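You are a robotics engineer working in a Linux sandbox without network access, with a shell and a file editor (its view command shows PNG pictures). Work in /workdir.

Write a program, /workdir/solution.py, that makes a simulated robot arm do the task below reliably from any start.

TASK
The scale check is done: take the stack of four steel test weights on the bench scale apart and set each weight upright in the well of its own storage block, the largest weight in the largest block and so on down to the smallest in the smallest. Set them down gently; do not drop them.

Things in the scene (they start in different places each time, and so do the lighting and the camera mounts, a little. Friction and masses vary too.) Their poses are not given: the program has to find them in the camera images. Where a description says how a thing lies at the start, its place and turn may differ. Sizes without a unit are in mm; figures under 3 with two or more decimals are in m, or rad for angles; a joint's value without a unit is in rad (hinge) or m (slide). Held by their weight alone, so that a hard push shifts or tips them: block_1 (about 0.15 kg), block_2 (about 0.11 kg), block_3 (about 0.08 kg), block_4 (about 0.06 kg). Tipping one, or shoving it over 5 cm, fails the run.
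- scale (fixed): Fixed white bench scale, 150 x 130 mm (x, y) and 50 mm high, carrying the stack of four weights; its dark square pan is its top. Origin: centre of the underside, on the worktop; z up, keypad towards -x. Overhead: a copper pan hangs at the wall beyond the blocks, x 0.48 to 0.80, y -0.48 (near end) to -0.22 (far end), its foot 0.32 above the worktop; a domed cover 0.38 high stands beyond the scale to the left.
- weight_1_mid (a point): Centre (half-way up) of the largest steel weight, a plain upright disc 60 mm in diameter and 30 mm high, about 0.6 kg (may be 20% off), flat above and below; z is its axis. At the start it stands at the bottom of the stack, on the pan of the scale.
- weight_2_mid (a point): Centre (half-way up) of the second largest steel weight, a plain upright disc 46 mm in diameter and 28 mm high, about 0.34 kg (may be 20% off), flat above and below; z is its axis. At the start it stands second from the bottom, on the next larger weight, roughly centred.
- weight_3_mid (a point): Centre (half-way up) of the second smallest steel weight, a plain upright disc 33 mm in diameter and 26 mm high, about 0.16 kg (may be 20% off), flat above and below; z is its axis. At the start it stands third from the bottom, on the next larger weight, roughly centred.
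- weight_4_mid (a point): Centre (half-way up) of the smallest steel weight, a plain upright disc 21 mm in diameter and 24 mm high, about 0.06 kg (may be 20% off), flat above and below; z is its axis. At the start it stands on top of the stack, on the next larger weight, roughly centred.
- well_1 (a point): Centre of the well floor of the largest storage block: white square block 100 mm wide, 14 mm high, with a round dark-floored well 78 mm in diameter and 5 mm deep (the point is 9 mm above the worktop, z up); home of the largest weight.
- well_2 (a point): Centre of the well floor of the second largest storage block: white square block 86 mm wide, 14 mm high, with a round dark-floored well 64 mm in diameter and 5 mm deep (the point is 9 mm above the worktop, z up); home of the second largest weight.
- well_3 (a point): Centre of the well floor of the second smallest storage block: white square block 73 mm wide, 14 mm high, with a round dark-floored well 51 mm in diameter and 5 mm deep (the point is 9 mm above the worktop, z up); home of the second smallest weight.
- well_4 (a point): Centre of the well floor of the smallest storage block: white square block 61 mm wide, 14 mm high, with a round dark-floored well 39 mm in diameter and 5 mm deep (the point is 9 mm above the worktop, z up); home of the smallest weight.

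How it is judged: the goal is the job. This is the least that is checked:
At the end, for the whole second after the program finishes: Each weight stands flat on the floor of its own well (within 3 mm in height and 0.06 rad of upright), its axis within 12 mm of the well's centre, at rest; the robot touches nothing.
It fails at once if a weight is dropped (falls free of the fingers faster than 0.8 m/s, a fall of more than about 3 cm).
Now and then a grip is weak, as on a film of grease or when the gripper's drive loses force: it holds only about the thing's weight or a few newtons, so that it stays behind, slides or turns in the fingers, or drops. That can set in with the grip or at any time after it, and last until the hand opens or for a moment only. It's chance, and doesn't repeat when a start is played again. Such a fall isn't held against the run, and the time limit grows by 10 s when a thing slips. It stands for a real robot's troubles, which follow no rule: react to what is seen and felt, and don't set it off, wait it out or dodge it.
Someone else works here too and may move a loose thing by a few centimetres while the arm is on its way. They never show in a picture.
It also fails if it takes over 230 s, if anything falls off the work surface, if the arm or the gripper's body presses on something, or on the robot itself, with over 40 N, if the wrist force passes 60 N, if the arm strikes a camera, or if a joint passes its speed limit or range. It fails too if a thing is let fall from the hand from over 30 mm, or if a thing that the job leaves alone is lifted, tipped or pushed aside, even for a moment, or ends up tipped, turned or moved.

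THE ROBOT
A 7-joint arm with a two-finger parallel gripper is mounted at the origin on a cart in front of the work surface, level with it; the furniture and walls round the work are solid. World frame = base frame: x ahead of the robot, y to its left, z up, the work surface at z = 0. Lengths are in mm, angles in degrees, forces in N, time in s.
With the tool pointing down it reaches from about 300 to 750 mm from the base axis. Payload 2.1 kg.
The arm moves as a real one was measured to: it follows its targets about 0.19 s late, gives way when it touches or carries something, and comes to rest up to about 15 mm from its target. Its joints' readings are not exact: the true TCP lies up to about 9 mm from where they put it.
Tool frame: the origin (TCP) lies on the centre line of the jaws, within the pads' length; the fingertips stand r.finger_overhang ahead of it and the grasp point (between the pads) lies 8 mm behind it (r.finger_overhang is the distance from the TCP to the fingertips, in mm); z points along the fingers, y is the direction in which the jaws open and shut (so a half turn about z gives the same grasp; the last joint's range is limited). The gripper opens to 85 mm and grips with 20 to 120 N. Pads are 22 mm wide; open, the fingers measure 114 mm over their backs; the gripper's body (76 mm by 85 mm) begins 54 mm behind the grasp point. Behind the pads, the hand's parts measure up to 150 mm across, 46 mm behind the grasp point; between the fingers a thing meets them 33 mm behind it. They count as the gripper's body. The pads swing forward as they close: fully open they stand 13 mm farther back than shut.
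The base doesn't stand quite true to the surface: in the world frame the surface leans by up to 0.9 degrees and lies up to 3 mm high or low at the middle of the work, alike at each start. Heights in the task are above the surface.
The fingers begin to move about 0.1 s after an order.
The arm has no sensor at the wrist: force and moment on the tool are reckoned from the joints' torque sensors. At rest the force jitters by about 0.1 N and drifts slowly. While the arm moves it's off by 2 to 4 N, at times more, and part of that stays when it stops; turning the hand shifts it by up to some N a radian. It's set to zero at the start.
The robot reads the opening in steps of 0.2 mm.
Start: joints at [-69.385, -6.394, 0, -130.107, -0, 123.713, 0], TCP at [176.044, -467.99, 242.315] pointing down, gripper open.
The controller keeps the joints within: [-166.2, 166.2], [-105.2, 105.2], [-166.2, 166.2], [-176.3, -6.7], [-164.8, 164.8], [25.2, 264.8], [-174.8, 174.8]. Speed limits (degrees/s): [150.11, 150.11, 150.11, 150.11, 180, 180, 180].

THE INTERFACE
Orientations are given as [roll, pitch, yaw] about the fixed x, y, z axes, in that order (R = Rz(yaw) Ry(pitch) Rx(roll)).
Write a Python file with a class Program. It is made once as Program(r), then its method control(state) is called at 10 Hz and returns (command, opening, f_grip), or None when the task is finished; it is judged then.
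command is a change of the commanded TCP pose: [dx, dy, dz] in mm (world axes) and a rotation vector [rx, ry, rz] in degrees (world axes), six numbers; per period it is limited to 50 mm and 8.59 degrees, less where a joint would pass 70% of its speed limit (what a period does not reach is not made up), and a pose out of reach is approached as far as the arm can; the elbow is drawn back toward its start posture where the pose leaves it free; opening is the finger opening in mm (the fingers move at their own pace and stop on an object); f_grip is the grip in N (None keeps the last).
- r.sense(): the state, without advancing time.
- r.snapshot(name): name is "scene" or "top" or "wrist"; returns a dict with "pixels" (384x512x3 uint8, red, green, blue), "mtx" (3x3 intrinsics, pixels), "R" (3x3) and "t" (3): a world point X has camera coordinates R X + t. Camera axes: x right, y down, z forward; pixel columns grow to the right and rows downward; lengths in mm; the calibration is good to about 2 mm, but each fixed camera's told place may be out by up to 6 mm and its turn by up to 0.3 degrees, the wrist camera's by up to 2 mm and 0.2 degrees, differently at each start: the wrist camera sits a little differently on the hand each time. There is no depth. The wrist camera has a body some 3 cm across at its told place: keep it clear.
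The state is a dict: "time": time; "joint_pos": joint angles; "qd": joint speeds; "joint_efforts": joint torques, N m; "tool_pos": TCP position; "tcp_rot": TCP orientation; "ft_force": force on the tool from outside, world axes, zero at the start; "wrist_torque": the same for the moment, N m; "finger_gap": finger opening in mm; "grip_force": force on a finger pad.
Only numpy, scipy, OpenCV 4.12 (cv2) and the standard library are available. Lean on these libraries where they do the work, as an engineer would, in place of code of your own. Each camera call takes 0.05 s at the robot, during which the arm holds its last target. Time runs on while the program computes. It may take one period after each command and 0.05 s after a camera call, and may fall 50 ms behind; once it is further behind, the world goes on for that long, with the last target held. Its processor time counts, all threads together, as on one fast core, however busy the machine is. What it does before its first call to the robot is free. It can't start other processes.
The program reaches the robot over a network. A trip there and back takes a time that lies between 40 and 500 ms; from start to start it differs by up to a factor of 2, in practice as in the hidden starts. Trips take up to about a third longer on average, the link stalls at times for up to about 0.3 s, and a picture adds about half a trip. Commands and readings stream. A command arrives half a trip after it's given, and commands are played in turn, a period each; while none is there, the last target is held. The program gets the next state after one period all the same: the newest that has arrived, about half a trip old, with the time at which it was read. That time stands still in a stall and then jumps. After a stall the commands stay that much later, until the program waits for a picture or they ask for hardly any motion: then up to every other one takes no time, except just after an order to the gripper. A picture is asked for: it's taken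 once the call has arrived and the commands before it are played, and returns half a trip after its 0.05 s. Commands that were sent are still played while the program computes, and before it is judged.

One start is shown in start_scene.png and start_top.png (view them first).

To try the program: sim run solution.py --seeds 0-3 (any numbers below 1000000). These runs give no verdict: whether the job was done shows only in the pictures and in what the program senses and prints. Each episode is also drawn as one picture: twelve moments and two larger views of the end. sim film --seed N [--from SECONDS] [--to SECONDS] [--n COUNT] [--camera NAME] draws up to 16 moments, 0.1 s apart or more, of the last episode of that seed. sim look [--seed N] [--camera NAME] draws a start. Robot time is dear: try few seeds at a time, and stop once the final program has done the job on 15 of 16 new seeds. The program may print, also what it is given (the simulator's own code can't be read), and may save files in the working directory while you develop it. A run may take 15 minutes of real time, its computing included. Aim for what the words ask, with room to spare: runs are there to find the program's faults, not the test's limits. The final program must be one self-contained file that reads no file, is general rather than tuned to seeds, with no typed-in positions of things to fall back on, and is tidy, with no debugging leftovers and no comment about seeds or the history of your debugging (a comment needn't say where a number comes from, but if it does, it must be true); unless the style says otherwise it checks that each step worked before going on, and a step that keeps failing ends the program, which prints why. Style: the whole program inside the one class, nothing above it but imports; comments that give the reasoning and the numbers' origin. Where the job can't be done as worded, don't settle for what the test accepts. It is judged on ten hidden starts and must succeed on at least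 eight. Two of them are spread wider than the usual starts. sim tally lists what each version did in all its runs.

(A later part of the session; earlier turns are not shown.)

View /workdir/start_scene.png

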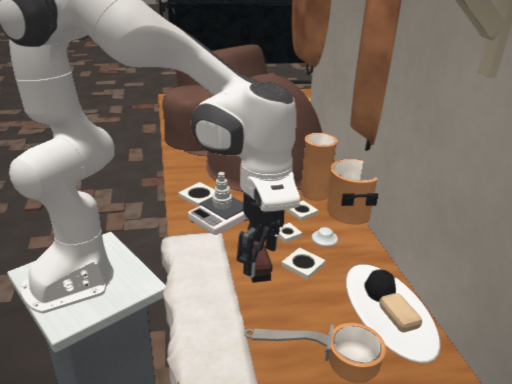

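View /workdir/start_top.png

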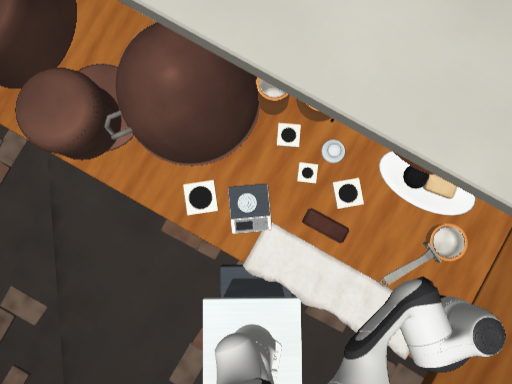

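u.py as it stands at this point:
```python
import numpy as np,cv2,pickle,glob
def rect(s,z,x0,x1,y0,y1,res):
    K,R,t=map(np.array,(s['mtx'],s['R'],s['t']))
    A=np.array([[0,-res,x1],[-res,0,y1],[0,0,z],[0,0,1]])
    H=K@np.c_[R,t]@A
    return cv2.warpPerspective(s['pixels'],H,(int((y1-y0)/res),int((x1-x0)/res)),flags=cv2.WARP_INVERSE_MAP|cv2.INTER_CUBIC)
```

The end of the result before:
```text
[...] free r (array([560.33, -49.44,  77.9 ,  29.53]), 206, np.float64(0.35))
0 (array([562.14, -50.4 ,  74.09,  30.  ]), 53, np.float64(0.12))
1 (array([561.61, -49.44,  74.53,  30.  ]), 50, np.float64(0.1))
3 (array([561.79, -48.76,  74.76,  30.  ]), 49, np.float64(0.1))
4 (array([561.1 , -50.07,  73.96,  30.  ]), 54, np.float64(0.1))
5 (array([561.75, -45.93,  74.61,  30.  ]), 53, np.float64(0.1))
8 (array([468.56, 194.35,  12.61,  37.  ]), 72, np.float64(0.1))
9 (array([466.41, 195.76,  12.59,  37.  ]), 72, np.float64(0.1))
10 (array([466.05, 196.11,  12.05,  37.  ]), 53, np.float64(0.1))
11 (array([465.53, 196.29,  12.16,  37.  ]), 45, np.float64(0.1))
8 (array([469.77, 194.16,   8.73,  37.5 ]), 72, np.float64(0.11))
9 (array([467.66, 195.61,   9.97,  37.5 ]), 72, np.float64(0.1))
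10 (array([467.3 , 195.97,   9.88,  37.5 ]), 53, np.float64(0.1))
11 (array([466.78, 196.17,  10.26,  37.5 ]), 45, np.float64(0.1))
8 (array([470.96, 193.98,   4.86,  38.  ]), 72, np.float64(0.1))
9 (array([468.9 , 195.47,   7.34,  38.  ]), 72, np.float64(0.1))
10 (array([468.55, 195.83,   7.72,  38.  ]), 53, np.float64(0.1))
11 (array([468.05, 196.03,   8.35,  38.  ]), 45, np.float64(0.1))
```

```bash
cd /workdir; cat > solution.py <<'E'
import cv2
import numpy as np
from scipy import ndimage, optimize
from scipy.spatial.transform import Rotation


class Program:
    RADIUS = (30.0, 23.0, 16.5, 10.5)
    HEIGHT = (30.0, 28.0, 26.0, 24.0)
    LOAD = (5.9, 3.3, 1.6, 0.6)
    WELL = (39.0, 32.0, 25.5, 19.5)
    PAN_Z, FLOOR_Z, RIM_Z = 50.0, 9.0, 14.0
    CHAMFER, FLOOR_INSET = 0.45, 1.5
    STIFFNESS = 0.8
    TIP_HEIGHT = 9.5
    GRIP = 70.0
    UP = np.array([0.0, 0.0, 1.0])
    DOWN = Rotation.from_euler("x", 180, degrees=True)

    class Setback(Exception):
        """A step did not work."""

    def __init__(self, r):
        self.r = r
        self.state = r.sense()
        self.target, self.turn = self.tcp(), self.tool_turn()
        self.home = self.target, self.turn
        self.opening = 85.0
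        self.held = None
        self.trips = []
        self.steps = self.job()

    def control(self, state):
        self.state = state
        try:
            return next(self.steps), self.opening, self.GRIP
        except StopIteration:
            return None
        except self.Setback as why:
            print(f"Giving up: {why}")
            return None

    def job(self):
        self.survey()
        yield from self.sight_stack()
        for k in (3, 2, 1, 0):
            for attempt in range(3):
                try:
                    yield from self.pick(k)
                    yield from self.place(k)
                    yield from self.check(k)
                    break
                except self.Setback as why:
                    print(f"Weight {k + 1}: {why}")
                    self.held = None
                    self.opening = 85
                    yield from self.glide([np.r_[self.tcp()[:2], 205]])
                    yield from self.look()
            else:
                break
        yield from self.glide([np.r_[self.tcp()[:2], 200], self.home[0]], self.home[1])
        yield from self.look("top")

    def survey(self):
        pic = self.picture("top")
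        self.wells = [self.spot_well(pic, k) for k in range(4)]
        base = self.spot_stack(pic)
        self.tops = [base + self.UP * sum(self.HEIGHT[1:k + 1]) for k in range(4)]

    def sight_stack(self):
        yield from self.glide([self.tops[3] + 50 * self.UP], self.DOWN)
        pic = yield from self.look()
        top = self.find_top(pic, 3, self.tops[3], 60, 15)
        if top is None:
            raise self.Setback("no stack")
        shift = top - self.tops[3]
        self.tops = [p + shift for p in self.tops]
        self.wells = [p + shift * [1, 1, 0] for p in self.wells]

    def grasp_height(self, k):
        swing = 13 * (2 * self.RADIUS[k] / 85) ** 2.6
        return self.TIP_HEIGHT + self.r.finger_overhang - swing - self.HEIGHT[k]

    def pick(self, k):
        self.opening = 85.0
        above = self.tops[k] + 30 * self.UP
        yield from self.travel(above, above[2])
        for reach in (55, 55, 55, 55):
            pic = yield from self.look()
            top = self.find_top(pic, k, self.tops[k], reach, 8)
            if top is None:
                raise self.Setback("not where it was")
            self.tops[k] = top
            goal = top + self.grasp_height(k) * self.UP
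            miss = goal - self.tcp()
            if np.all(np.abs(miss) < (3, 3.5, 2.5)):
                break
            if np.linalg.norm(miss[:2]) > 6:
                yield from self.travel(top + 25 * self.UP, top[2] + 25)
                yield from self.settle()
                yield from self.align(top + 25 * self.UP, (4, 4, 10))
            yield from self.glide([np.r_[(self.target + goal - self.tcp())[:2], goal[2] + 4]], speed=40)
            yield from self.settle()
            yield from self.align(goal, (2, 2.5, 1.5))
        else:
            raise self.Setback("cannot reach")
        self.opening = 0.0
        yield from self.await_fingers()
        self.held = k
        yield from self.tick()
        self.hang = top - self.tcp()
        yield from self.glide([goal + 24 * self.UP], speed=40)
        pic = yield from self.look()
        self.gauge_hold(pic, k)

    def gauge_hold(self, pic, k):
        top = self.find_top(pic, k, self.tcp() + self.hang, 15, 14)
        if top is None:
            raise self.Setback("not seen in the hand")
        self.hang = top - self.tcp()

    def place(self, k):
        def over(height):
            return self.wells[k] + (height + self.HEIGHT[k]) * self.UP - self.hang
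        yield from self.travel(over(60), self.tcp()[2])
        for i in range(4):
            pic = yield from self.look()
            self.gauge_hold(pic, k)
            well = self.find_well(pic, k, 70, 14)
            if well is None:
                raise self.Setback("well not seen")
            self.wells[k] = well
            if np.all(np.abs(over(18) - self.tcp()) < (4, 4, 8)):
                break
            yield from self.glide([over(20)], speed=60)
            yield from self.settle()
            yield from self.align(over(18), (3, 2.5, 6))
        else:
            raise self.Setback("cannot reach well")
        yield from self.touch_down(over(0), self.LOAD[k])
        self.tops[k] = self.tcp() + self.hang
        self.held = None
        self.opening = 2 * self.RADIUS[k] + 20
        yield from self.await_fingers()
        yield from self.glide([self.tcp() + 55 * self.UP], speed=70)

    def check(self, k):
        pic = yield from self.look()
        top = self.find_top(pic, k, self.tops[k], 20, 8)
        if top is None or np.linalg.norm((top - self.wells[k])[:2]) > 8:
            raise self.Setback("not seated")

    # motion
    def tcp(self):
        return np.array(self.state["tool_pos"], float)

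    def tool_turn(self):
        return Rotation.from_euler("xyz", self.state["tcp_rot"], degrees=True)

    def tick(self, shift=(0, 0, 0), spin=(0, 0, 0)):
        self.target = self.target + shift
        self.turn = Rotation.from_rotvec(spin, degrees=True) * self.turn
        yield np.r_[shift, spin].astype(float)
        if self.held is not None and abs(self.state["finger_gap"] - 2 * self.RADIUS[self.held]) > 4:
            raise self.Setback("not between the fingers")

    def glide(self, points, turn=None, speed=170.0):
        sag = 0 if self.held is None else self.LOAD[self.held] / self.STIFFNESS
        path = np.vstack([self.target, np.array(points) + sag * self.UP])
        along = np.r_[0, np.cumsum(np.linalg.norm(np.diff(path, axis=0), axis=1))]
        spin = np.zeros(3) if turn is None else (turn * self.turn.inv()).as_rotvec(degrees=True)
        seconds = max(along[-1] / speed, np.linalg.norm(spin) / 45) + 0.3
        u = np.linspace(0, 1, int(seconds * 10) + 1)
        u = u * u * (3 - 2 * u)
        stops = np.column_stack([np.interp(u * along[-1], along, axis) for axis in path.T])
        for shift, share in zip(np.diff(stops, axis=0), np.diff(u)):
            yield from self.tick(shift, spin * share)

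    def travel(self, goal, height, turn=None):
        here = self.tcp()
        yield from self.glide([np.r_[here[:2], max(height, here[2])], np.r_[goal[:2], max(height, goal[2])], goal], turn)

    def wait(self, seconds):
        end = self.state["time"] + np.median(self.trips) + seconds
        while self.state["time"] < end:
            yield from self.tick()

    def await_still(self, key, rate):
        for _ in range(30):
            before = self.state
            yield from self.tick()
            if np.linalg.norm(np.subtract(self.state[key], before[key])) < rate * (self.state["time"] - before["time"]):
                return

    def settle(self):
        yield from self.wait(0.25)
        yield from self.await_still("tool_pos", 4)

    def await_fingers(self):
        yield from self.wait(0.4)
        yield from self.await_still("finger_gap", 3)

    def align(self, goal, tolerance):
        for _ in range(6):
            miss = goal - self.tcp()
            if np.all(np.abs(miss) < tolerance):
                return
            for _ in range(2):
                yield from self.tick(np.clip(miss, -8, 8) / 2)
            yield from self.settle()

    def touch_down(self, goal, load):
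        free = self.state["ft_force"][2]
        trail = []
        while self.target[2] > goal[2] - 22:
            now, here = self.state["time"], self.tcp()
            trail.append((now, here[2]))
            sunk = np.interp(now - 0.3, *np.transpose(trail)) - here[2]
            if sunk < 0.6 and self.state["ft_force"][2] - free > 2.5 + load / 2:
                return
            step = 1.8 if len(trail) <= 6 else 0.9
            yield from self.tick(np.r_[0.06 * (goal - here)[:2], -step])
        raise self.Setback("no floor felt")

    # vision
    def picture(self, camera):
        asked = self.state["time"]
        pic = self.r.snapshot(camera)
        self.state = self.r.sense()
        self.trips.append(np.clip((self.state["time"] - asked) / 1.8, 0.1, 0.7))
        R, t = np.array(pic["R"]), np.array(pic["t"])
        return {"rgb": pic["pixels"], "P": np.array(pic["mtx"]) @ np.c_[R, t], "eye": -R.T @ t}

    def look(self, camera="wrist"):
        for _ in range(4):
            yield from self.tick()
        return self.picture(camera)

    @staticmethod
    def flatten(pic, corner, shape, step):
        plane = np.array([[0, step, corner[0]], [step, 0, corner[1]], [0, 0, corner[2]], [0, 0, 1]])
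        return cv2.warpPerspective(pic["rgb"], pic["P"] @ plane, shape[::-1],
                                   flags=cv2.WARP_INVERSE_MAP | cv2.INTER_CUBIC, borderMode=cv2.BORDER_REPLICATE)

    @staticmethod
    def annulus(inner, outer):
        n = int(outer) + 1
        distance = np.hypot(*np.mgrid[-n:n + 1, -n:n + 1])
        return ((distance >= inner) & (distance <= outer)).astype(np.uint8)

    def spot(self, pic, z, contrast, what):
        corner, step = np.array([220.0, -500.0, z]), 1.5
        score = contrast(self.flatten(pic, corner, (380, 667), step), step)
        cell = np.unravel_index(score.argmax(), score.shape)
        if score[cell] < 25:
            raise self.Setback(f"the top camera does not show {what}")
        return corner + step * np.r_[cell, 0]

    def spot_well(self, pic, k):
        def contrast(rgb, step):
            r = self.WELL[k]
            rim = cv2.erode(rgb.min(2), self.annulus((r + 3.5) / step, (r + 5) / step))
            floor = cv2.dilate(rgb.max(2), self.annulus(0, (r - 5.5) / step))
            return rim.astype(float) - floor
        return self.spot(pic, self.FLOOR_Z, contrast, f"well {k + 1}")

    def spot_stack(self, pic):
        def contrast(rgb, step):
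            r = self.RADIUS[0]
            disc = self.annulus(0, (r - 2) / step)
            steel = cv2.filter2D(rgb.min(2), cv2.CV_32F, disc / disc.sum())
            return steel - cv2.dilate(rgb.max(2), self.annulus((r + 6) / step, (r + 7.5) / step))
        return self.spot(pic, self.PAN_Z + self.HEIGHT[0], contrast, "the stack")

    def find_top(self, pic, k, guess, reach, z_doubt):
        return self.find_circle(pic, guess, self.RADIUS[k] - self.CHAMFER, 1, reach, z_doubt, 0.45)

    def find_well(self, pic, k, reach, z_doubt):
        return self.find_circle(pic, self.wells[k], self.WELL[k] - self.FLOOR_INSET, -1, reach, z_doubt, 0.3)

    def find_circle(self, pic, guess, radius, sign, reach, z_doubt, least):
        step = 0.5
        depth = pic["eye"][2] - guess[2]
        spread = radius * z_doubt / depth
        n = int((reach + radius + spread + 3) / step)
        corner = guess - step * np.array([n, n, 0])
        blue = self.flatten(pic, corner, (2 * n + 1, 2 * n + 1), step)[..., 2].astype(np.float32)
        blue = -sign * cv2.GaussianBlur(blue, (0, 0), 1.0)
        slope = np.array(np.gradient(blue, step))
        slope /= np.hypot(*slope) + 12
        best = (-np.inf,)
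        for size in np.linspace(radius - spread, radius + spread, 2 * int(spread + 1) + 1):
            m = int(size / step) + 2
            grid = np.mgrid[-m:m + 1, -m:m + 1]
            ring = np.clip(1 - np.abs(np.hypot(*grid) - size / step), 0, None)
            votes = sum(cv2.filter2D(s, -1, g * ring * step / (size * ring.sum())) for s, g in zip(slope, grid))[m:-m, m:-m]
            cell = np.unravel_index(votes.argmax(), votes.shape)
            best = max(best, (votes[cell], (cell[0] + m) * step, (cell[1] + m) * step, size))
        circle = np.array(best[1:])
        angles = np.linspace(0, 2 * np.pi, 90, endpoint=False)
        rays = np.array([np.cos(angles), np.sin(angles)])
        offsets = np.linspace(-1.8, 1.8, 37)
        for _ in range(2):
            spokes = circle[:2, None, None] + rays[..., None] * (circle[2] + offsets)
            rise = np.gradient(ndimage.map_coordinates(blue, spokes / step), offsets, axis=1)
            peak = rise.argmax(1)
            sharp = (rise.max(1) > 10) & (peak > 0) & (peak < len(offsets) - 1)
            if sharp.mean() < least:
                return None
            edge = spokes[:, sharp, peak[sharp]].T
            fit = optimize.least_squares(lambda c: np.linalg.norm(edge - c[:2], axis=1) - c[2],
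                                         circle, loss="cauchy", f_scale=0.2)
            circle = fit.x
        support = np.sum(np.abs(fit.fun) < 0.45) / len(angles)
        self.dbg = (best[0], support)
        if support < least or abs(circle[2] - radius) > spread + 0.2:
            return None
        seen = corner + np.r_[circle[:2], 0]
        return pic["eye"] + (seen - pic["eye"]) * radius / circle[2]
E
cat > wrap.txt <<'E'

import pickle as _pk, time as _tm
np.set_printoptions(precision=1,suppress=True,linewidth=200)
_B=Program
class Program(_B):
    def __init__(s,r):
        s.log=[]; s.pics=[]; s.ev=[]; s.tag='%d'%(_tm.time()*1000%1e8); print('tag',s.tag); super().__init__(r)
    def say(s,*a,show=True):
        t='%.1f '%s.state['time']+' '.join(str(x) for x in a); s.ev.append(t)
        if show: print(t)
    def control(s,st):
        try: o=super().control(st)
        except Exception:
            import traceback; print(traceback.format_exc()); o=None
        s.log.append((st,s.target.copy(),s.opening,s.held))
        if o is None or (st['time']>226 and not hasattr(s,'dumped')):
            s.dumped=1; s.say('end trip %.2f'%np.median(s.trips)); _pk.dump((s.log,s.pics,s.ev),open('d/r%s.pkl'%s.tag,'wb'))
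        return o
    def picture(s,c):
        p=super().picture(c); s.pics.append((c,p,s.state)); return p
    def find_circle(s,pic,g,r,sign,*a):
        s.dbg=(0,0); o=super().find_circle(pic,g,r,sign,*a)
        s.say('pic',len(s.pics)-1,'top' if sign>0 else 'well',r,o,None if o is None else o-s.tcp(),'%.2f %.2f'%s.dbg,show=o is None or V); return o
    def touch_down(s,g,l):
        yield from super().touch_down(g,l); s.say('touch',s.tcp()-g,s.state['ft_force'])
E
cat > dev.sh <<'E'
#!/bin/bash
(cat solution.py; echo "V=${V:-0}"; cat wrap.txt $X) > dev.py; sim run dev.py --seeds $1
E
chmod +x dev.sh
cat > t2.py <<'E'
from u import *
import sys
from solution import Program
np.set_printoptions(precision=0,suppress=True)
s=pickle.load(open(glob.glob('d/p0*')[0],'rb'))['top']; p=Program.__new__(Program)
R,t=np.array(s['R']),np.array(s['t'])
def spot(pic,z,c,w):
    sc=c(p.flatten(pic,np.array([220,-500,z]),(380,667),1.5),1.5); i,j=np.unravel_index(sc.argmax(),sc.shape); a=sc[i,j]
    sc[max(i-15,0):i+15,max(j-15,0):j+15]=-999; return '(%d,%d) %d/%d'%(220+1.5*i,-500+1.5*j,a,sc.max())
p.spot=spot
for f in sys.argv[1:]:
    pic=dict(rgb=cv2.imread(f)[...,::-1].copy(),P=s['mtx']@np.c_[R,t],eye=-R.T@t)
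    print([p.spot_well(pic,k) for k in range(4)],p.spot_stack(pic))
E
python3 t2.py pics/look_[1-6].png start_top.png; V=1 ./dev.sh 1
```

```text
['(457,209) 189/-5', '(535,-185) 200/-4', '(658,-167) 195/-2', '(413,-291) 200/20'] (551,-32) 68/24
['(476,169) 189/-8', '(431,-386) 197/0', '(383,-270) 208/21', '(487,-233) 205/39'] (457,-3) 98/29
['(487,-237) 185/-5', '(452,188) 195/8', '(341,-339) 183/26', '(571,-123) 200/34'] (437,-12) 103/27
['(542,-71) 210/-6', '(484,-230) 204/-3', '(470,269) 216/11', '(355,-323) 215/38'] (433,85) 86/32
['(299,-393) 193/-4', '(395,-228) 203/16', '(482,227) 201/24', '(524,-258) 193/56'] (524,-95) 91/50
['(517,-164) 164/-5', '(454,209) 188/-5', '(373,-224) 181/32', '(335,-326) 179/34'] (478,5) 96/31
['(452,155) 190/-9', '(457,-317) 185/11', '(647,-131) 184/19', '(524,-189) 195/35'] (433,2) 124/36
seed 1: ran (74.08 s, 0.53 s of it while the program computed)
  peaks (forces smoothed over 0.04 s; joint_speed as a share of its limit): {'wrist_N': 9.48, 'joint_speed': 0.28}
  printed:
    tag 14936940
    5.7 pic 1 top 10.05 [557.3 -49.7 156.9] [ 10.7 -19.5 -49. ] 0.72 0.89
    7.4 pic 2 top 10.05 [556.8 -49.8 156.2] [  5.2  -2.4 -28.9] 0.73 0.86
    11.9 pic 3 top 10.05 [556.4 -49.4 156. ] [-1.5  2.7  2.9] 0.78 0.92
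    15.5 pic 4 top 10.05 [559.6 -53.4 172.9] [-2.2 -1.7  3.8] 0.77 0.70
    19.3 pic 5 top 10.05 [ 418.7 -308.1   89. ] [-1.2 -2.   2. ] 0.79 0.73
    19.3 pic 5 well 18.0 [ 417.4 -309.4    2.2] [ -2.5  -3.3 -84.8] 0.81 1.00
    22.7 pic 6 top 10.05 [ 415.6 -307.    45.8] [-1.1 -1.9  2.2] 0.74 0.67
    22.7 pic 6 well 18.0 [ 417.6 -308.3    2.5] [  0.9  -3.1 -41.1] 0.56 0.63
    25.7 touch [-1.7  1.9  0.8] [1.5 5.3 3.6]
    29.2 pic 7 top 10.05 [ 418.8 -308.8   25.1] [ -6.   -0.7 -41.1] 0.53 0.70
    33.0 pic 8 top 16.05 [558.8 -49.4 131.3] [  2.6  -0.8 -29.5] 0.73 0.89
    37.7 pic 9 top 16.05 [558.4 -49.  131. ] [-0.2  2.1  5.7] 0.79 0.94
    41.2 pic 10 top 16.05 [562.  -53.3 146.7] [-1.1 -1.7  6.2] 0.82 0.82
    44.3 pic 11 top 16.05 [ 658.2 -185.9   89.8] [-1.1 -1.9  4. ] 0.81 0.86
    44.3 pic 11 well 24.0 [ 665.4 -187.     2.9] [  6.1  -3.  -82.9] 0.62 0.71
    48.9 pic 12 top 16.05 [ 667.6 -186.6   48.9] [-0.7 -1.8  5.5] 0.82 0.82
    48.9 pic 12 well 24.0 [ 664.9 -186.     3.9] [ -3.3  -1.2 -39.5] 0.54 0.67
    52.1 touch [-0.5  0.2  0.2] [0.2 4.2 2.7]
    55.7 pic 13 top 16.05 None None 0.46 0.36
    Weight 3: not seated
    60.4 pic 15 top 16.05 None None 0.45 0.43
    Weight 3: not where it was
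    65.2 pic 17 top 16.05 None None 0.44 0.42
    Weight 3: not where it was
    72.5 end trip 0.52
seed 1 drawn, picture: /workdir/pics/film_3_1.png
1 run
```

```bash
cd /workdir; cat > show.py <<'E'
from u import *
import sys
log,pics,ev=pickle.load(open('d/r%s.pkl'%sys.argv[1],'rb'))
ids=[int(i) for i in sys.argv[2:]]
a=[cv2.putText(pics[i][1]['rgb'][...,::-1].copy(),'%d t=%.1f'%(i,pics[i][2]['time']),(5,20),0,.6,(0,255,0),2) for i in ids]
while len(a)%3: a.append(a[0]*0)
cv2.imwrite('m.png',np.vstack([np.hstack(a[i:i+3]) for i in range(0,len(a),3)]))
E
python3 show.py 14936940 3 6 7 12 13 15
```

View /workdir/m.png

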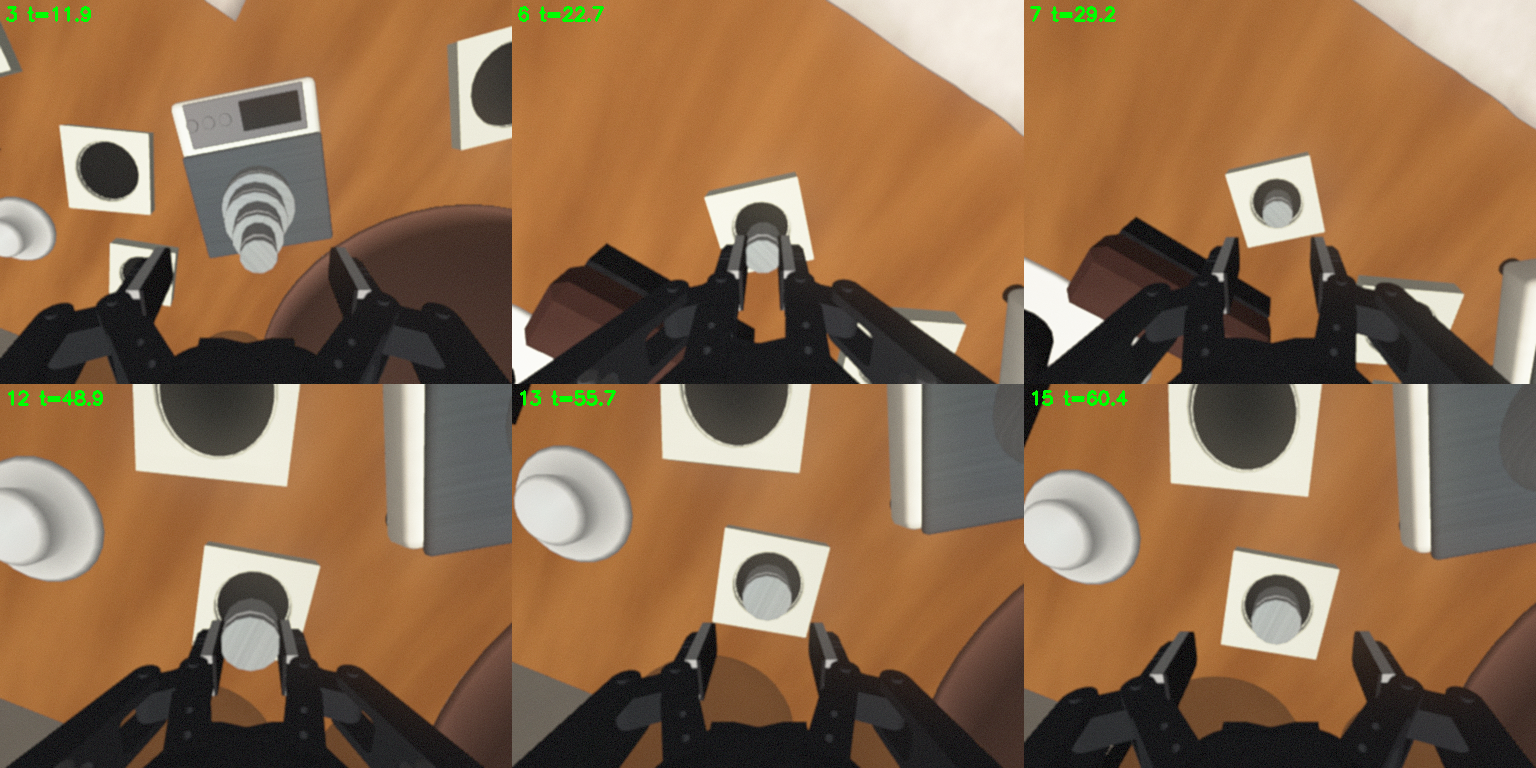

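```bash
cd /workdir; python3 - <<'E'
s=open('solution.py').read()
a=s.index("        best = (-np.inf,)\n"); b=s.index("        offsets = np.linspace(-1.8")
s=s[:a]+'''        angles = np.linspace(0, 2 * np.pi, 90, endpoint=False)
        rays = np.array([np.cos(angles), np.sin(angles)], np.float32)
        either = ((guess - pic["eye"])[:2] @ rays > 0) & (sign > 0)
        best, m = (-np.inf,), int(reach / step)
        for size in np.linspace(radius - spread, radius + spread, 2 * int(spread + 1) + 1):
            votes = 0
            for ray, unsigned in zip(rays.T[::2], either[::2]):
                i, j = np.rint(n - m + ray * size / step).astype(int)
                vote = np.tensordot(ray, slope[:, i:i + 2 * m + 1, j:j + 2 * m + 1], 1)
                votes = votes + (0.6 * np.abs(vote) if unsigned else vote)
            cell = np.unravel_index(votes.argmax(), votes.shape)
            best = max(best, (votes[cell], *(np.add(cell, n - m) * step), size))
        circle = np.array(best[1:])
'''+s[b:]
s=s.replace("            peak = rise.argmax(1)\n","            rise[either] = np.abs(rise[either])\n            peak = rise.argmax(1)\n")
open('solution.py','w').write(s)
E
./dev.sh 2-7
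```

```text
seed 2: ran (123.05 s, 0.23 s of it while the program computed)
  peaks (forces smoothed over 0.04 s; joint_speed as a share of its limit): {'wrist_N': 13.8, 'joint_speed': 0.17}; upsets: ['block_1 was moved 19 mm at 64.6 s']
  printed:
    tag 15837973
    26.0 touch [-0.7  0.4  1.8] [-0.3  1.   2.9]
    55.8 touch [ 0.5 -0.6  1. ] [-0.9  1.3  2.2]
    83.2 touch [-0.2 -0.4  1.4] [-1.8  1.7  0. ]
    111.5 touch [ 1.4 -0.1  0.9] [-1.7 -0.3  0.7]
    121.5 end trip 0.51
seed 3: ran (31.42 s, 0.12 s of it while the program computed)
  peaks (forces smoothed over 0.04 s; joint_speed as a share of its limit): {'wrist_N': 3.85, 'joint_speed': 0.25}; upsets: ['block_1 was moved 25 mm at 2.7 s']
  printed:
    tag 15837973
    16.8 pic 5 well 18.0 None None 31.12 0.52
    Weight 4: well not seen
    21.1 pic 7 top 10.05 None None 0.00 0.00
    Weight 4: not where it was
    24.0 pic 9 top 10.05 None None 0.00 0.00
    Weight 4: not where it was
    29.9 end trip 0.36
seed 4: ran (121.67 s, 0.29 s of it while the program computed)
  peaks (forces smoothed over 0.04 s; joint_speed as a share of its limit): {'wrist_N': 13.67, 'joint_speed': 0.17}
  printed:
    tag 15837973
    26.7 touch [-2.   1.5  1.6] [2.5 1.1 3.4]
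    55.9 touch [ 0.7 -0.3  1.2] [ 2.3 -0.8  2.4]
    83.0 touch [ 0.2 -0.5  0.8] [2.2 0.6 1.6]
    110.9 touch [0.  0.1 0.5] [ 1.3 -0.2 -1.3]
    120.1 end trip 0.52
seed 5: ran (106.32 s, 0.28 s of it while the program computed)
  peaks (forces smoothed over 0.04 s; joint_speed as a share of its limit): {'wrist_N': 12.53, 'joint_speed': 0.28}
  printed:
    tag 15837973
    23.6 touch [-0.   0.4  0.7] [-2.  -1.5  4.4]
    48.3 touch [ 0.1 -0.4  2.9] [-1.5 -2.1  2. ]
    72.5 touch [ 0.4 -0.   0.3] [-1.2 -2.   0.6]
    98.3 touch [ 0.7 -0.8  1.1] [-2.2 -0.7  1. ]
    104.8 end trip 0.42
seed 6: ran (133.71 s, 0.28 s of it while the program computed)
  peaks (forces smoothed over 0.04 s; joint_speed as a share of its limit): {'wrist_N': 13.51, 'joint_speed': 0.16}
  printed:
    tag 15866315
    Weight 4: not between the fingers
    31.1 touch [-1.   1.9  2.2] [-4.4  0.3  3.1]
    54.9 touch [-0.7  0.7  0.7] [-4.1 -0.5  1.6]
    68.2 pic 19 top 22.55 None None 19.16 0.69
    Weight 2: not seen in the hand
    78.9 pic 23 top 22.55 None None 18.25 0.70
    Weight 2: not seen in the hand
    99.9 touch [ 0.8 -0.4  1.4] [-3.9 -0.5  1. ]
    124.2 touch [ 1.6 -0.2  0.8] [-6.2 -0.4  1.5]
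    132.2 end trip 0.37
seed 7: ran (116.98 s, 0.28 s of it while the program computed)
  peaks (forces smoothed over 0.04 s; joint_speed as a share of its limit): {'wrist_N': 13.24, 'joint_speed': 0.26}
  printed:
    tag 15940782
    26.2 touch [-0.3  0.3  1.9] [-2.9  0.9  2.4]
    53.9 touch [ 0.5 -0.4  1.9] [-3.8  0.7  2.7]
    80.4 touch [0.7 0.1 0.8] [-1.3  1.3  2. ]
    108.2 touch [ 1.  -0.6  0.8] [-2.8  2.9  0.6]
    115.4 end trip 0.51
seed 2 drawn, picture: /workdir/pics/film_9_2.png
seed 3 drawn, picture: /workdir/pics/film_9_3.png
seed 4 drawn, picture: /workdir/pics/film_9_4.png
seed 5 drawn, picture: /workdir/pics/film_9_5.png
seed 6 drawn, picture: /workdir/pics/film_9_6.png
seed 7 drawn, picture: /workdir/pics/film_9_7.png
6 run
```

```bash
cd /workdir; sed -i "s/s.tag='%d'%(_tm.time()\*1000%1e8); print('tag',s.tag); //; s/s.pics.append((c,p,s.state)); return p/s.pics.append((c,p,s.state))\n        if len(s.pics)==1: s.tag='%d'%(abs(p['eye'].sum())*1e4%1e5); print('tag',s.tag)\n        return p/" wrap.txt; ls -la d; python3 show.py 15866315 3 4 18 19 22 23; python3 -c "
from u import *
log,pics,ev=pickle.load(open('d/r15866315.pkl','rb'))
print('\n'.join(ev))
np.set_printoptions(precision=1,suppress=True)
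for st,c,o,h in log:
  if 9<st['time']<14 or 64.5<st['time']<69: print('%.2f'%st['time'],st['tool_pos'],st['ft_force'],o,h,st['finger_gap'],round(st['grip_force'],1))
"; sim film --seed 3 --from 14 --to 19 --n 6 --camera wrist
```

View /workdir/m.png

```text
total 75632
drwxr-xr-x 2 agent agent     4096 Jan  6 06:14 .
drwxr-xr-x 4 agent agent     4096 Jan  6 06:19 ..
-rw-r--r-- 1 agent agent  1771256 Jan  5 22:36 p0_88602360.pkl
-rw-r--r-- 1 agent agent  7434343 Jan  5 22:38 p1.pkl
-rw-r--r-- 1 agent agent 12133157 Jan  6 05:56 r14936940.pkl
-rw-r--r-- 1 agent agent 16520550 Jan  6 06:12 r15837973.pkl
-rw-r--r-- 1 agent agent 23079703 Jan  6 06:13 r15866315.pkl
-rw-r--r-- 1 agent agent 16484412 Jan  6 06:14 r15940782.pkl
5.3 pic 1 top 10.05 [491.7  -5.5 159.7] [ 11.1  -9.9 -47.4] 28.01 0.96
6.7 pic 2 top 10.05 [491.6  -5.3 158.9] [  5.4  -1.  -28.4] 28.39 0.98
10.5 pic 3 top 10.05 [491.1  -4.9 158.6] [-1.8  0.4  2.2] 29.36 1.00
15.0 pic 5 top 10.05 [492.3  -6.  158.6] [  2.9  -1.7 -30.1] 28.37 0.98
18.9 pic 6 top 10.05 [491.6  -5.3 158.5] [-0.7  0.6  3.1] 29.45 1.00
22.1 pic 7 top 10.05 [493.6  -4.4 175.9] [-1.7  0.1  4.2] 28.16 0.71
26.0 pic 8 top 10.05 [ 363.  -347.2   89.8] [-0.6  0.   2.4] 29.01 0.76
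26.0 pic 8 well 18.0 [ 356.8 -345.9    1.3] [ -6.8   1.4 -86.2] 38.49 1.00
28.9 pic 9 top 10.05 [ 355.6 -343.4   45.6] [-1.   0.2  3. ] 28.59 0.69
28.9 pic 9 well 18.0 [ 357.  -344.7    2.9] [  0.4  -1.1 -39.7] 26.13 0.64
31.1 touch [-1.   1.9  2.2] [-4.4  0.3  3.1]
34.2 pic 10 top 10.05 [ 359.1 -344.4   24. ] [ -2.6   1.3 -43.3] 25.54 0.72
38.2 pic 11 top 16.05 [489.9  -4.9 133.8] [  0.7   0.3 -30.1] 24.55 0.83
42.3 pic 12 top 16.05 [489.4  -4.5 133.5] [-0.6  0.7  5.8] 27.53 0.90
45.4 pic 13 top 16.05 [491.5  -4.5 149.7] [-1.4  0.2  6.4] 29.29 0.79
48.7 pic 14 top 16.05 [ 394.  -244.    91.3] [-0.4  0.1  4.8] 29.50 0.87
48.7 pic 14 well 24.0 [ 392.4 -240.3    3.3] [ -1.9   3.8 -83.2] 33.23 0.81
52.5 pic 15 top 16.05 [ 390.5 -237.7   48.8] [-0.6  0.2  5.1] 28.74 0.77
52.5 pic 15 well 24.0 [ 392.4 -239.2    4.5] [  1.4  -1.3 -39.2] 23.03 0.60
54.9 touch [-0.7  0.7  0.7] [-4.1 -0.5  1.6]
57.9 pic 16 top 16.05 [ 394.6 -240.1   28.3] [ -5.3   0.8 -41.3] 25.57 0.72
61.1 pic 17 top 22.55 [492.4  -3.6 107.8] [  1.8   1.2 -29.9] 25.91 0.87
65.2 pic 18 top 22.55 [491.9  -3.2 107.4] [-0.3  1.2  9.3] 27.37 0.91
68.2 pic 19 top 22.55 None None 19.16 0.69
71.7 pic 21 top 22.55 [494.   -5.4 107.5] [  4.   -0.8 -28.3] 25.98 0.89
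75.9 pic 22 top 22.55 [493.4  -4.8 107.4] [-0.3  0.6  9.6] 27.79 0.94
78.9 pic 23 top 22.55 None None 18.25 0.70
82.4 pic 25 top 22.55 [495.6 -13.8 107.7] [  4.2  -7.2 -27. ] 26.19 0.88
87.5 pic 26 top 22.55 [495.1 -13.2 107.3] [-1.4 -0.3  8.8] 27.30 0.89
90.6 pic 27 top 22.55 [497.4 -12.9 123.1] [-2.1  0.2  9.1] 29.37 0.86
93.2 pic 28 top 22.55 [450.8 195.8  93.2] [-2.  -0.4  7.6] 30.20 0.88
93.2 pic 28 well 30.5 [462.5 205.5   9.8] [  9.7   9.3 -75.8] 22.36 0.57
97.5 pic 29 top 22.55 [464.1 205.   56.6] [-1.6  0.1  8.4] 29.82 0.80
97.5 pic 29 well 30.5 [461.6 205.6  10.5] [ -4.1   0.8 -37.7] 24.47 0.62
99.9 touch [ 0.8 -0.4  1.4] [-3.9 -0.5  1. ]
103.2 pic 30 top 22.55 [464.9 205.   37.5] [ -7.5  -0.9 -37.9] 25.42 0.81
105.9 pic 31 top 29.55 [493.1  -2.1  79.7] [ -2.    5.4 -26.3] 28.38 1.00
111.3 pic 32 top 29.55 [492.7  -1.2  79.5] [-1.2  0.2 14.3] 29.86 1.00
114.5 pic 33 top 29.55 [494.5  -0.9  95.1] [-1.3  0.2 13.9] 30.18 0.87
117.0 pic 34 top 29.55 [ 535.5 -180.1   95.6] [-1.7 -0.4 13.8] 29.48 0.86
117.0 pic 34 well 37.5 [ 537.9 -176.2    4.3] [  0.8   3.5 -77.5] 23.00 0.60
121.1 pic 35 top 29.55 [ 538.  -174.5   52.5] [-1.1  0.1 13.1] 29.07 0.84
121.1 pic 35 well 37.5 [ 537.6 -175.4    4.8] [ -1.5  -0.9 -34.6] 21.84 0.58
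124.2 touch [ 1.6 -0.2  0.8] [-6.2 -0.4  1.5]
127.3 pic 36 top 29.55 [ 540.4 -176.4   34.1] [ -8.4   0.9 -29.4] 25.87 0.82
132.2 end trip 0.37
9.05 [494.   -5.5 158.8] [-3.6 -0.1  0.7] 85.0 None 85.077 0.0
9.17 [493.5  -5.4 157.8] [-4.2 -0.7  0.4] 85.0 None 85.077 0.0
9.28 [493.   -5.3 156.8] [-3.2 -1.8  0.5] 85.0 None 85.077 0.0
9.32 [492.9  -5.3 156.5] [-3.2 -1.9  0.2] 85.0 None 85.077 0.0
9.48 [492.9  -5.3 156.3] [-3.  -2.3  0.1] 85.0 None 85.077 0.0
9.59 [492.9  -5.3 156.3] [-2.9 -2.2  0.3] 85.0 None 85.077 0.0
9.69 [492.9  -5.3 156.3] [-3.  -2.2  0.3] 85.0 None 85.077 0.0
9.78 [492.9  -5.3 156.3] [-2.9 -2.2  0.3] 85.0 None 85.077 0.0
9.89 [492.9  -5.3 156.3] [-3.  -2.2  0.3] 0.0 None 85.077 0.0
10.66 [492.9  -5.3 156.3] [-3.1 -2.1  0.5] 0.0 None 85.077 0.0
10.74 [492.9  -5.3 156.3] [-3.1 -2.1  0.4] 0.0 None 85.077 0.0
10.87 [492.9  -5.3 156.3] [-3.1 -2.1  0.5] 0.0 None 85.077 0.0
10.97 [492.9  -5.3 156.3] [-3.2 -2.1  0.4] 0.0 None 85.077 0.0
11.05 [492.9  -5.3 156.3] [-3.2 -2.1  0.5] 0.0 None 85.077 0.0
11.18 [492.9  -5.3 156.3] [-3.2 -2.2  0.4] 0.0 None 69.34499999999998 0.0
11.26 [492.9  -5.3 156.3] [-3.  -2.1  0.4] 0.0 None 57.33899999999999 0.0
11.32 [492.9  -5.3 156.3] [-3.  -2.1  0.4] 0.0 None 48.645 0.0
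11.47 [492.9  -5.3 156.3] [-3.1 -2.1  0.5] 0.0 None 25.047 0.0
11.57 [493.4  -5.5 156.8] [-2.8 -1.8 -0.5] 0.0 None 16.974 68.4
11.67 [493.4  -5.5 156.7] [-3.  -2.1  1.4] 0.0 3 16.974 68.5
11.74 [493.4  -5.5 156.7] [-3.1 -2.   1.3] 85 None 16.974 68.5
11.88 [493.4  -5.5 156.7] [-3.1 -2.   1.2] 85 None 16.974 68.5
11.97 [493.4  -5.5 156.7] [-3.2 -2.   1.3] 85 None 16.974 68.5
12.06 [493.4  -5.5 156.7] [-3.2 -2.   1.3] 85 None 16.974 68.5
12.17 [493.4  -5.5 156.7] [-3.1 -2.   1.2] 85 None 16.974 68.5
12.22 [493.4  -5.5 156.7] [-3.2 -2.   1.3] 85 None 16.974 68.5
12.22 [493.4  -5.5 156.7] [-3.2 -2.   1.3] 85 None 16.974 68.5
12.47 [493.8  -5.3 157.2] [-3.3 -1.7  0.5] 85 None 40.158 0.0
12.57 [496.2  -5.1 162.5] [-3.3 -0.8 -0.8] 85 None 56.304 0.0
12.65 [497.7  -5.  169.4] [-3.7 -0.8 -1.6] 85.0 None 67.275 0.0
13.48 [497.2  -4.9 200.9] [-3.  -0.9 -1.3] 85.0 None 85.077 0.0
13.58 [497.2  -4.9 200.9] [-2.9 -1.  -1.2] 85.0 None 85.077 0.0
13.62 [497.2  -4.9 200.9] [-2.9 -1.1 -1.2] 85.0 None 85.077 0.0
13.78 [497.2  -4.9 200.9] [-2.9 -1.1 -1.1] 85.0 None 85.077 0.0
13.89 [497.2  -4.9 200.9] [-2.8 -1.2 -1.2] 85.0 None 85.077 0.0
13.98 [497.2  -4.8 200.8] [-3.  -1.1 -1. ] 85.0 None 85.077 0.0
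64.57 [492.2  -4.1  98.2] [-4.6 -0.3  0.2] 0.0 None 85.077 0.0
65.28 [492.2  -4.3  98.2] [-4.9 -0.1  0.2] 0.0 None 85.077 0.0
65.40 [492.2  -4.3  98.2] [-4.9 -0.1  0.1] 0.0 None 85.077 0.0
65.54 [492.2  -4.3  98.2] [-4.9 -0.2  0.2] 0.0 None 85.077 0.0
65.64 [492.2  -4.3  98.2] [-5.  -0.2  0.2] 0.0 None 85.077 0.0
65.73 [492.2  -4.4  98.2] [-4.8 -0.2  0.2] 0.0 None 80.523 0.0
65.83 [492.2  -4.4  98.2] [-5.  -0.4  0.3] 0.0 None 67.068 0.0
65.93 [492.2  -4.4  98.2] [-5.1 -0.4  0.3] 0.0 None 52.371 0.0
66.04 [493.6  -4.6  99.5] [-4.7 -0.  -2. ] 0.0 None 43.056 71.3
66.10 [493.4  -4.7  98.8] [-5.9 -0.3  1.5] 0.0 1 43.056 72.2
66.23 [493.6  -4.7  98.8] [-5.9 -0.3  0.9] 0.0 1 43.056 71.7
66.34 [493.5  -4.6  98.4] [-4.3 -0.3 -0.5] 0.0 1 45.126 8.0
66.41 [493.5  -4.6  98.4] [-4.3 -0.5 -0.5] 0.0 1 45.126 7.6
66.53 [493.5  -4.6  98.4] [-4.5 -0.4 -0.3] 0.0 1 45.126 7.5
66.64 [493.5  -4.6  98.4] [-4.4 -0.5 -0.2] 0.0 1 45.126 7.5
66.71 [493.5  -4.6  98.4] [-4.5 -0.4 -0.2] 0.0 1 45.126 7.5
66.80 [493.5  -4.6  98.4] [-4.5 -0.4 -0.1] 0.0 1 45.126 7.5
66.92 [493.5  -4.6  98.4] [-4.6 -0.4 -0.2] 0.0 1 45.126 7.5
67.03 [493.6  -4.6  98.5] [-4.5 -0.5 -1. ] 0.0 1 45.126 7.5
67.14 [494.   -4.6  98.8] [-4.5 -0.5 -1.1] 0.0 1 45.126 7.5
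67.22 [494.6  -4.6  99.9] [-3.2 -1.  -1.3] 0.0 1 45.126 7.4
67.26 [494.9  -4.6 100.6] [-3.4 -0.5 -1.1] 0.0 1 45.126 7.3
67.43 [497.1  -4.6 106.5] [-3.3  0.  -1.1] 0.0 1 45.126 6.7
67.53 [497.4  -4.7 110.6] [-3.8 -0.2 -1.4] 0.0 1 45.126 5.9
67.64 [497.7  -4.7 114.8] [-3.3  3.   5.1] 85 None 42.435 4.8
68.29 [497.7  -4.3 120.6] [-3.1  0.9  0.6] 85 None 0.0 0.0
68.44 [497.6  -4.3 120.6] [-3.3  0.9  0.6] 85 None 0.0 0.0
68.51 [497.6  -4.3 120.6] [-3.3  0.9  0.5] 85 None 0.0 0.0
68.51 [497.6  -4.3 120.6] [-3.3  0.9  0.5] 85 None 0.0 0.0
68.75 [497.6  -4.3 120.6] [-3.4  0.7  0.5] 85 None 4.760999999999999 0.0
68.85 [497.2  -4.4 120.8] [-3.3  0.7  0.6] 85 None 19.458 0.0
68.91 [497.1  -4.4 121.3] [-3.4  0.6  0.4] 85 None 28.358999999999998 0.0
picture: /workdir/pics/part_0_3.png
```

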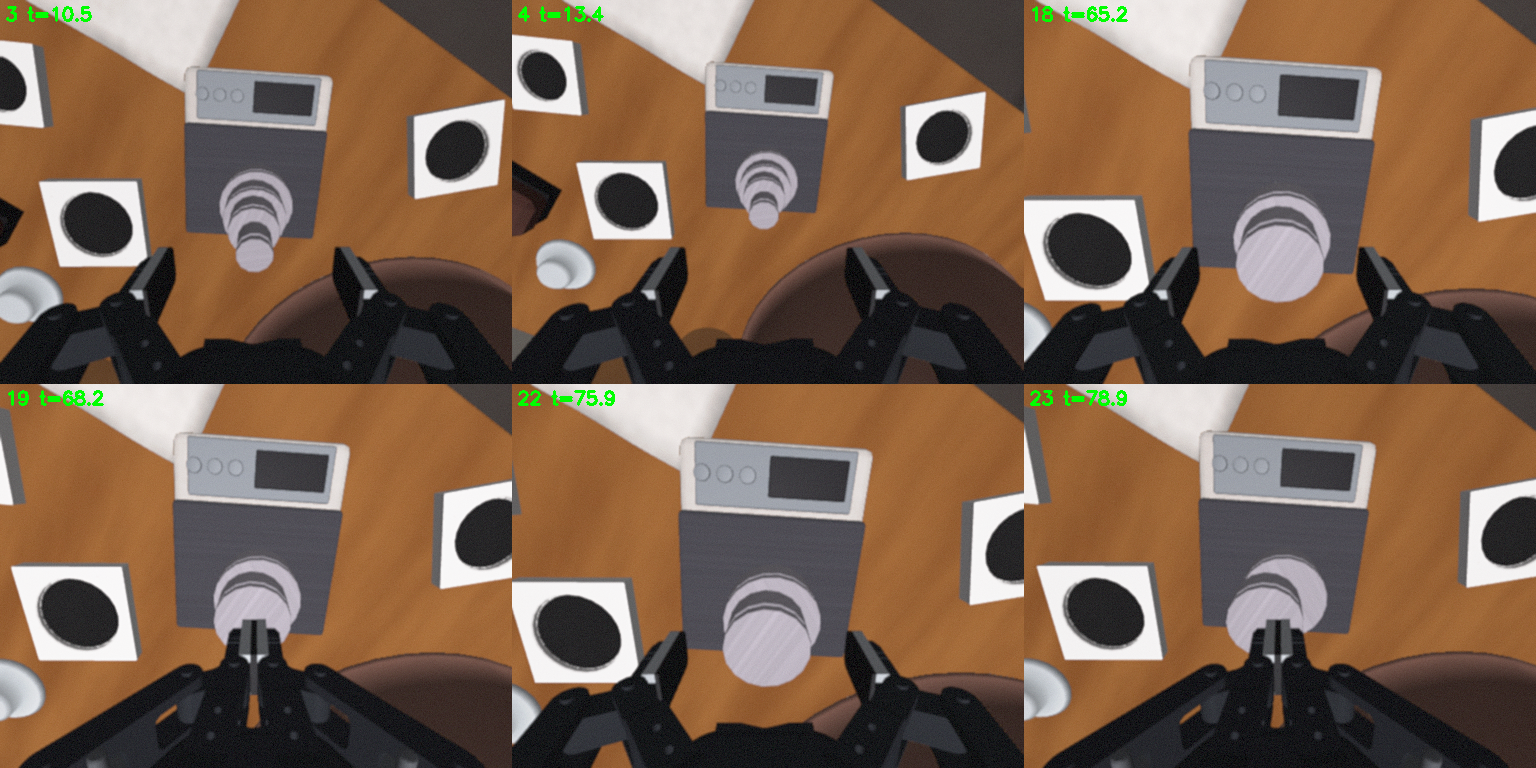

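```bash
cd /workdir; cat > grip.py <<'E'
from u import *
import sys
np.set_printoptions(precision=1,suppress=True)
for tag in sys.argv[1:]:
  log,pics,ev=pickle.load(open('d/r%s.pkl'%tag,'rb')); g=0; print(tag)
  for st,c,o,h in log:
    if abs(st['grip_force']-g)>2.5: g=st['grip_force']; print('%.2f'%st['time'],st['tool_pos'],st['ft_force'],o,h,round(st['finger_gap'],1),round(st['grip_force'],1))
E
python3 grip.py 15866315 15940782 15837973
```

View /workdir/pics/part_0_3.png

```text
15866315
11.57 [493.4  -5.5 156.8] [-2.8 -1.8 -0.5] 0.0 None 17.0 68.4
12.47 [493.8  -5.3 157.2] [-3.3 -1.7  0.5] 85 None 40.2 0.0
19.93 [492.8  -6.1 155.7] [-3.2 -0.2  2. ] 0.0 None 17.2 68.6
31.73 [ 357.4 -343.6   25.1] [-5.1 -0.2  1.5] 41.0 None 26.7 0.0
43.17 [490.4  -5.4 128.4] [-1.9 -0.7  0.4] 0.0 None 30.0 69.4
55.47 [ 393.6 -239.4   25.2] [-3.5 -0.8  0.4] 53.0 None 38.3 0.0
66.04 [493.6  -4.6  99.5] [-4.7 -0.  -2. ] 0.0 None 43.1 71.3
66.34 [493.5  -4.6  98.4] [-4.3 -0.3 -0.5] 0.0 1 45.1 8.0
67.64 [497.7  -4.7 114.8] [-3.3  3.   5.1] 85 None 42.4 4.8
68.29 [497.7  -4.3 120.6] [-3.1  0.9  0.6] 85 None 0.0 0.0
76.70 [494.6  -5.4  98.8] [-3.   0.6 -1.6] 0.0 None 43.1 71.4
76.98 [494.2  -5.4  98. ] [-2.5  0.3  1.3] 0.0 1 44.5 20.2
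77.11 [494.2  -5.4  98. ] [-2.2 -0.1  0.1] 0.0 1 44.7 17.5
78.21 [497.6  -5.7 108.2] [-3.8 -1.1 -1.9] 0.0 1 44.7 14.7
79.03 [498.6  -5.8 120.4] [-3.3 -0.3  0. ] 85 None 0.0 0.0
88.24 [496.6 -13.   98.6] [-12.3   0.2  30.1] 0.0 None 43.5 51.5
88.34 [497. -13.  99.] [-5.9 -0.4  5.9] 0.0 None 42.8 72.1
100.63 [465.  205.6  29.9] [-3.4 -0.2  1.1] 66.0 None 57.3 0.0
112.06 [495.3  -1.4  66.8] [-3.9 -0.2 -2.6] 0.0 None 57.1 78.2
124.76 [ 540.8 -175.9   21.9] [-4.2 -0.6  0.6] 80.0 None 60.7 0.0
15940782
13.60 [495.7  37.  155.3] [-0.9  0.5  1.8] 0.0 None 17.2 68.6
26.97 [ 635.1 -115.2   27.1] [-1.7  0.7  0.9] 41.0 None 21.9 0.0
27.19 [ 634.5 -115.2   19.3] [-8.7  2.  19.5] 41.0 None 41.0 10.9
27.27 [ 635.5 -115.3   19.9] [-1.6 -0.3  0.4] 41.0 None 41.0 0.0
40.90 [497.   35.2 126.9] [-2.4  0.7 -0.3] 0.0 None 30.2 69.2
54.67 [494.2 234.1  29.8] [-3.1  0.9  1.6] 53.0 None 36.2 0.0
67.44 [495.9  37.2  98.6] [-2.5  0.7 -2.5] 0.0 None 43.1 71.4
81.22 [ 489.6 -119.8   23.8] [-0.9  0.7  1.1] 66.0 None 48.9 0.0
93.61 [498.5  36.3  65.7] [-0.7  1.5 -3.5] 0.0 None 57.1 77.8
109.04 [ 360.4 -335.7   17.4] [-0.9  0.9  0.3] 80.0 None 67.7 0.0
15837973
13.08 [472.8  -5.7 154.1] [0.4 0.2 1. ] 0.0 None 17.2 68.5
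26.79 [ 503.7 -240.7   24.7] [-0.7 -0.4  1.3] 41.0 None 23.2 0.0
41.56 [474.9  -6.2 125.5] [-1.   0.8 -0.7] 0.0 None 30.4 69.3
56.57 [ 396.7 -278.2   21.1] [-0.1  1.   1.1] 53.0 None 41.2 0.0
68.61 [476.4  -6.   97.7] [ 0.1  1.6 -2.7] 0.0 None 43.1 71.9
83.91 [ 442.5 -397.7   20.4] [-1.7  1.8 -1.6] 66.0 None 43.7 49.0
84.09 [ 442.9 -397.8   15.5] [-0.3  0.8  0.4] 66.0 None 65.8 0.0
97.87 [474.2  -5.3  64.1] [ 0.1  0.9 -2.1] 0.0 None 57.1 78.3
112.33 [518.3 162.9  25.9] [ 0.2  0.7 -0.3] 80.0 None 67.5 0.0
```

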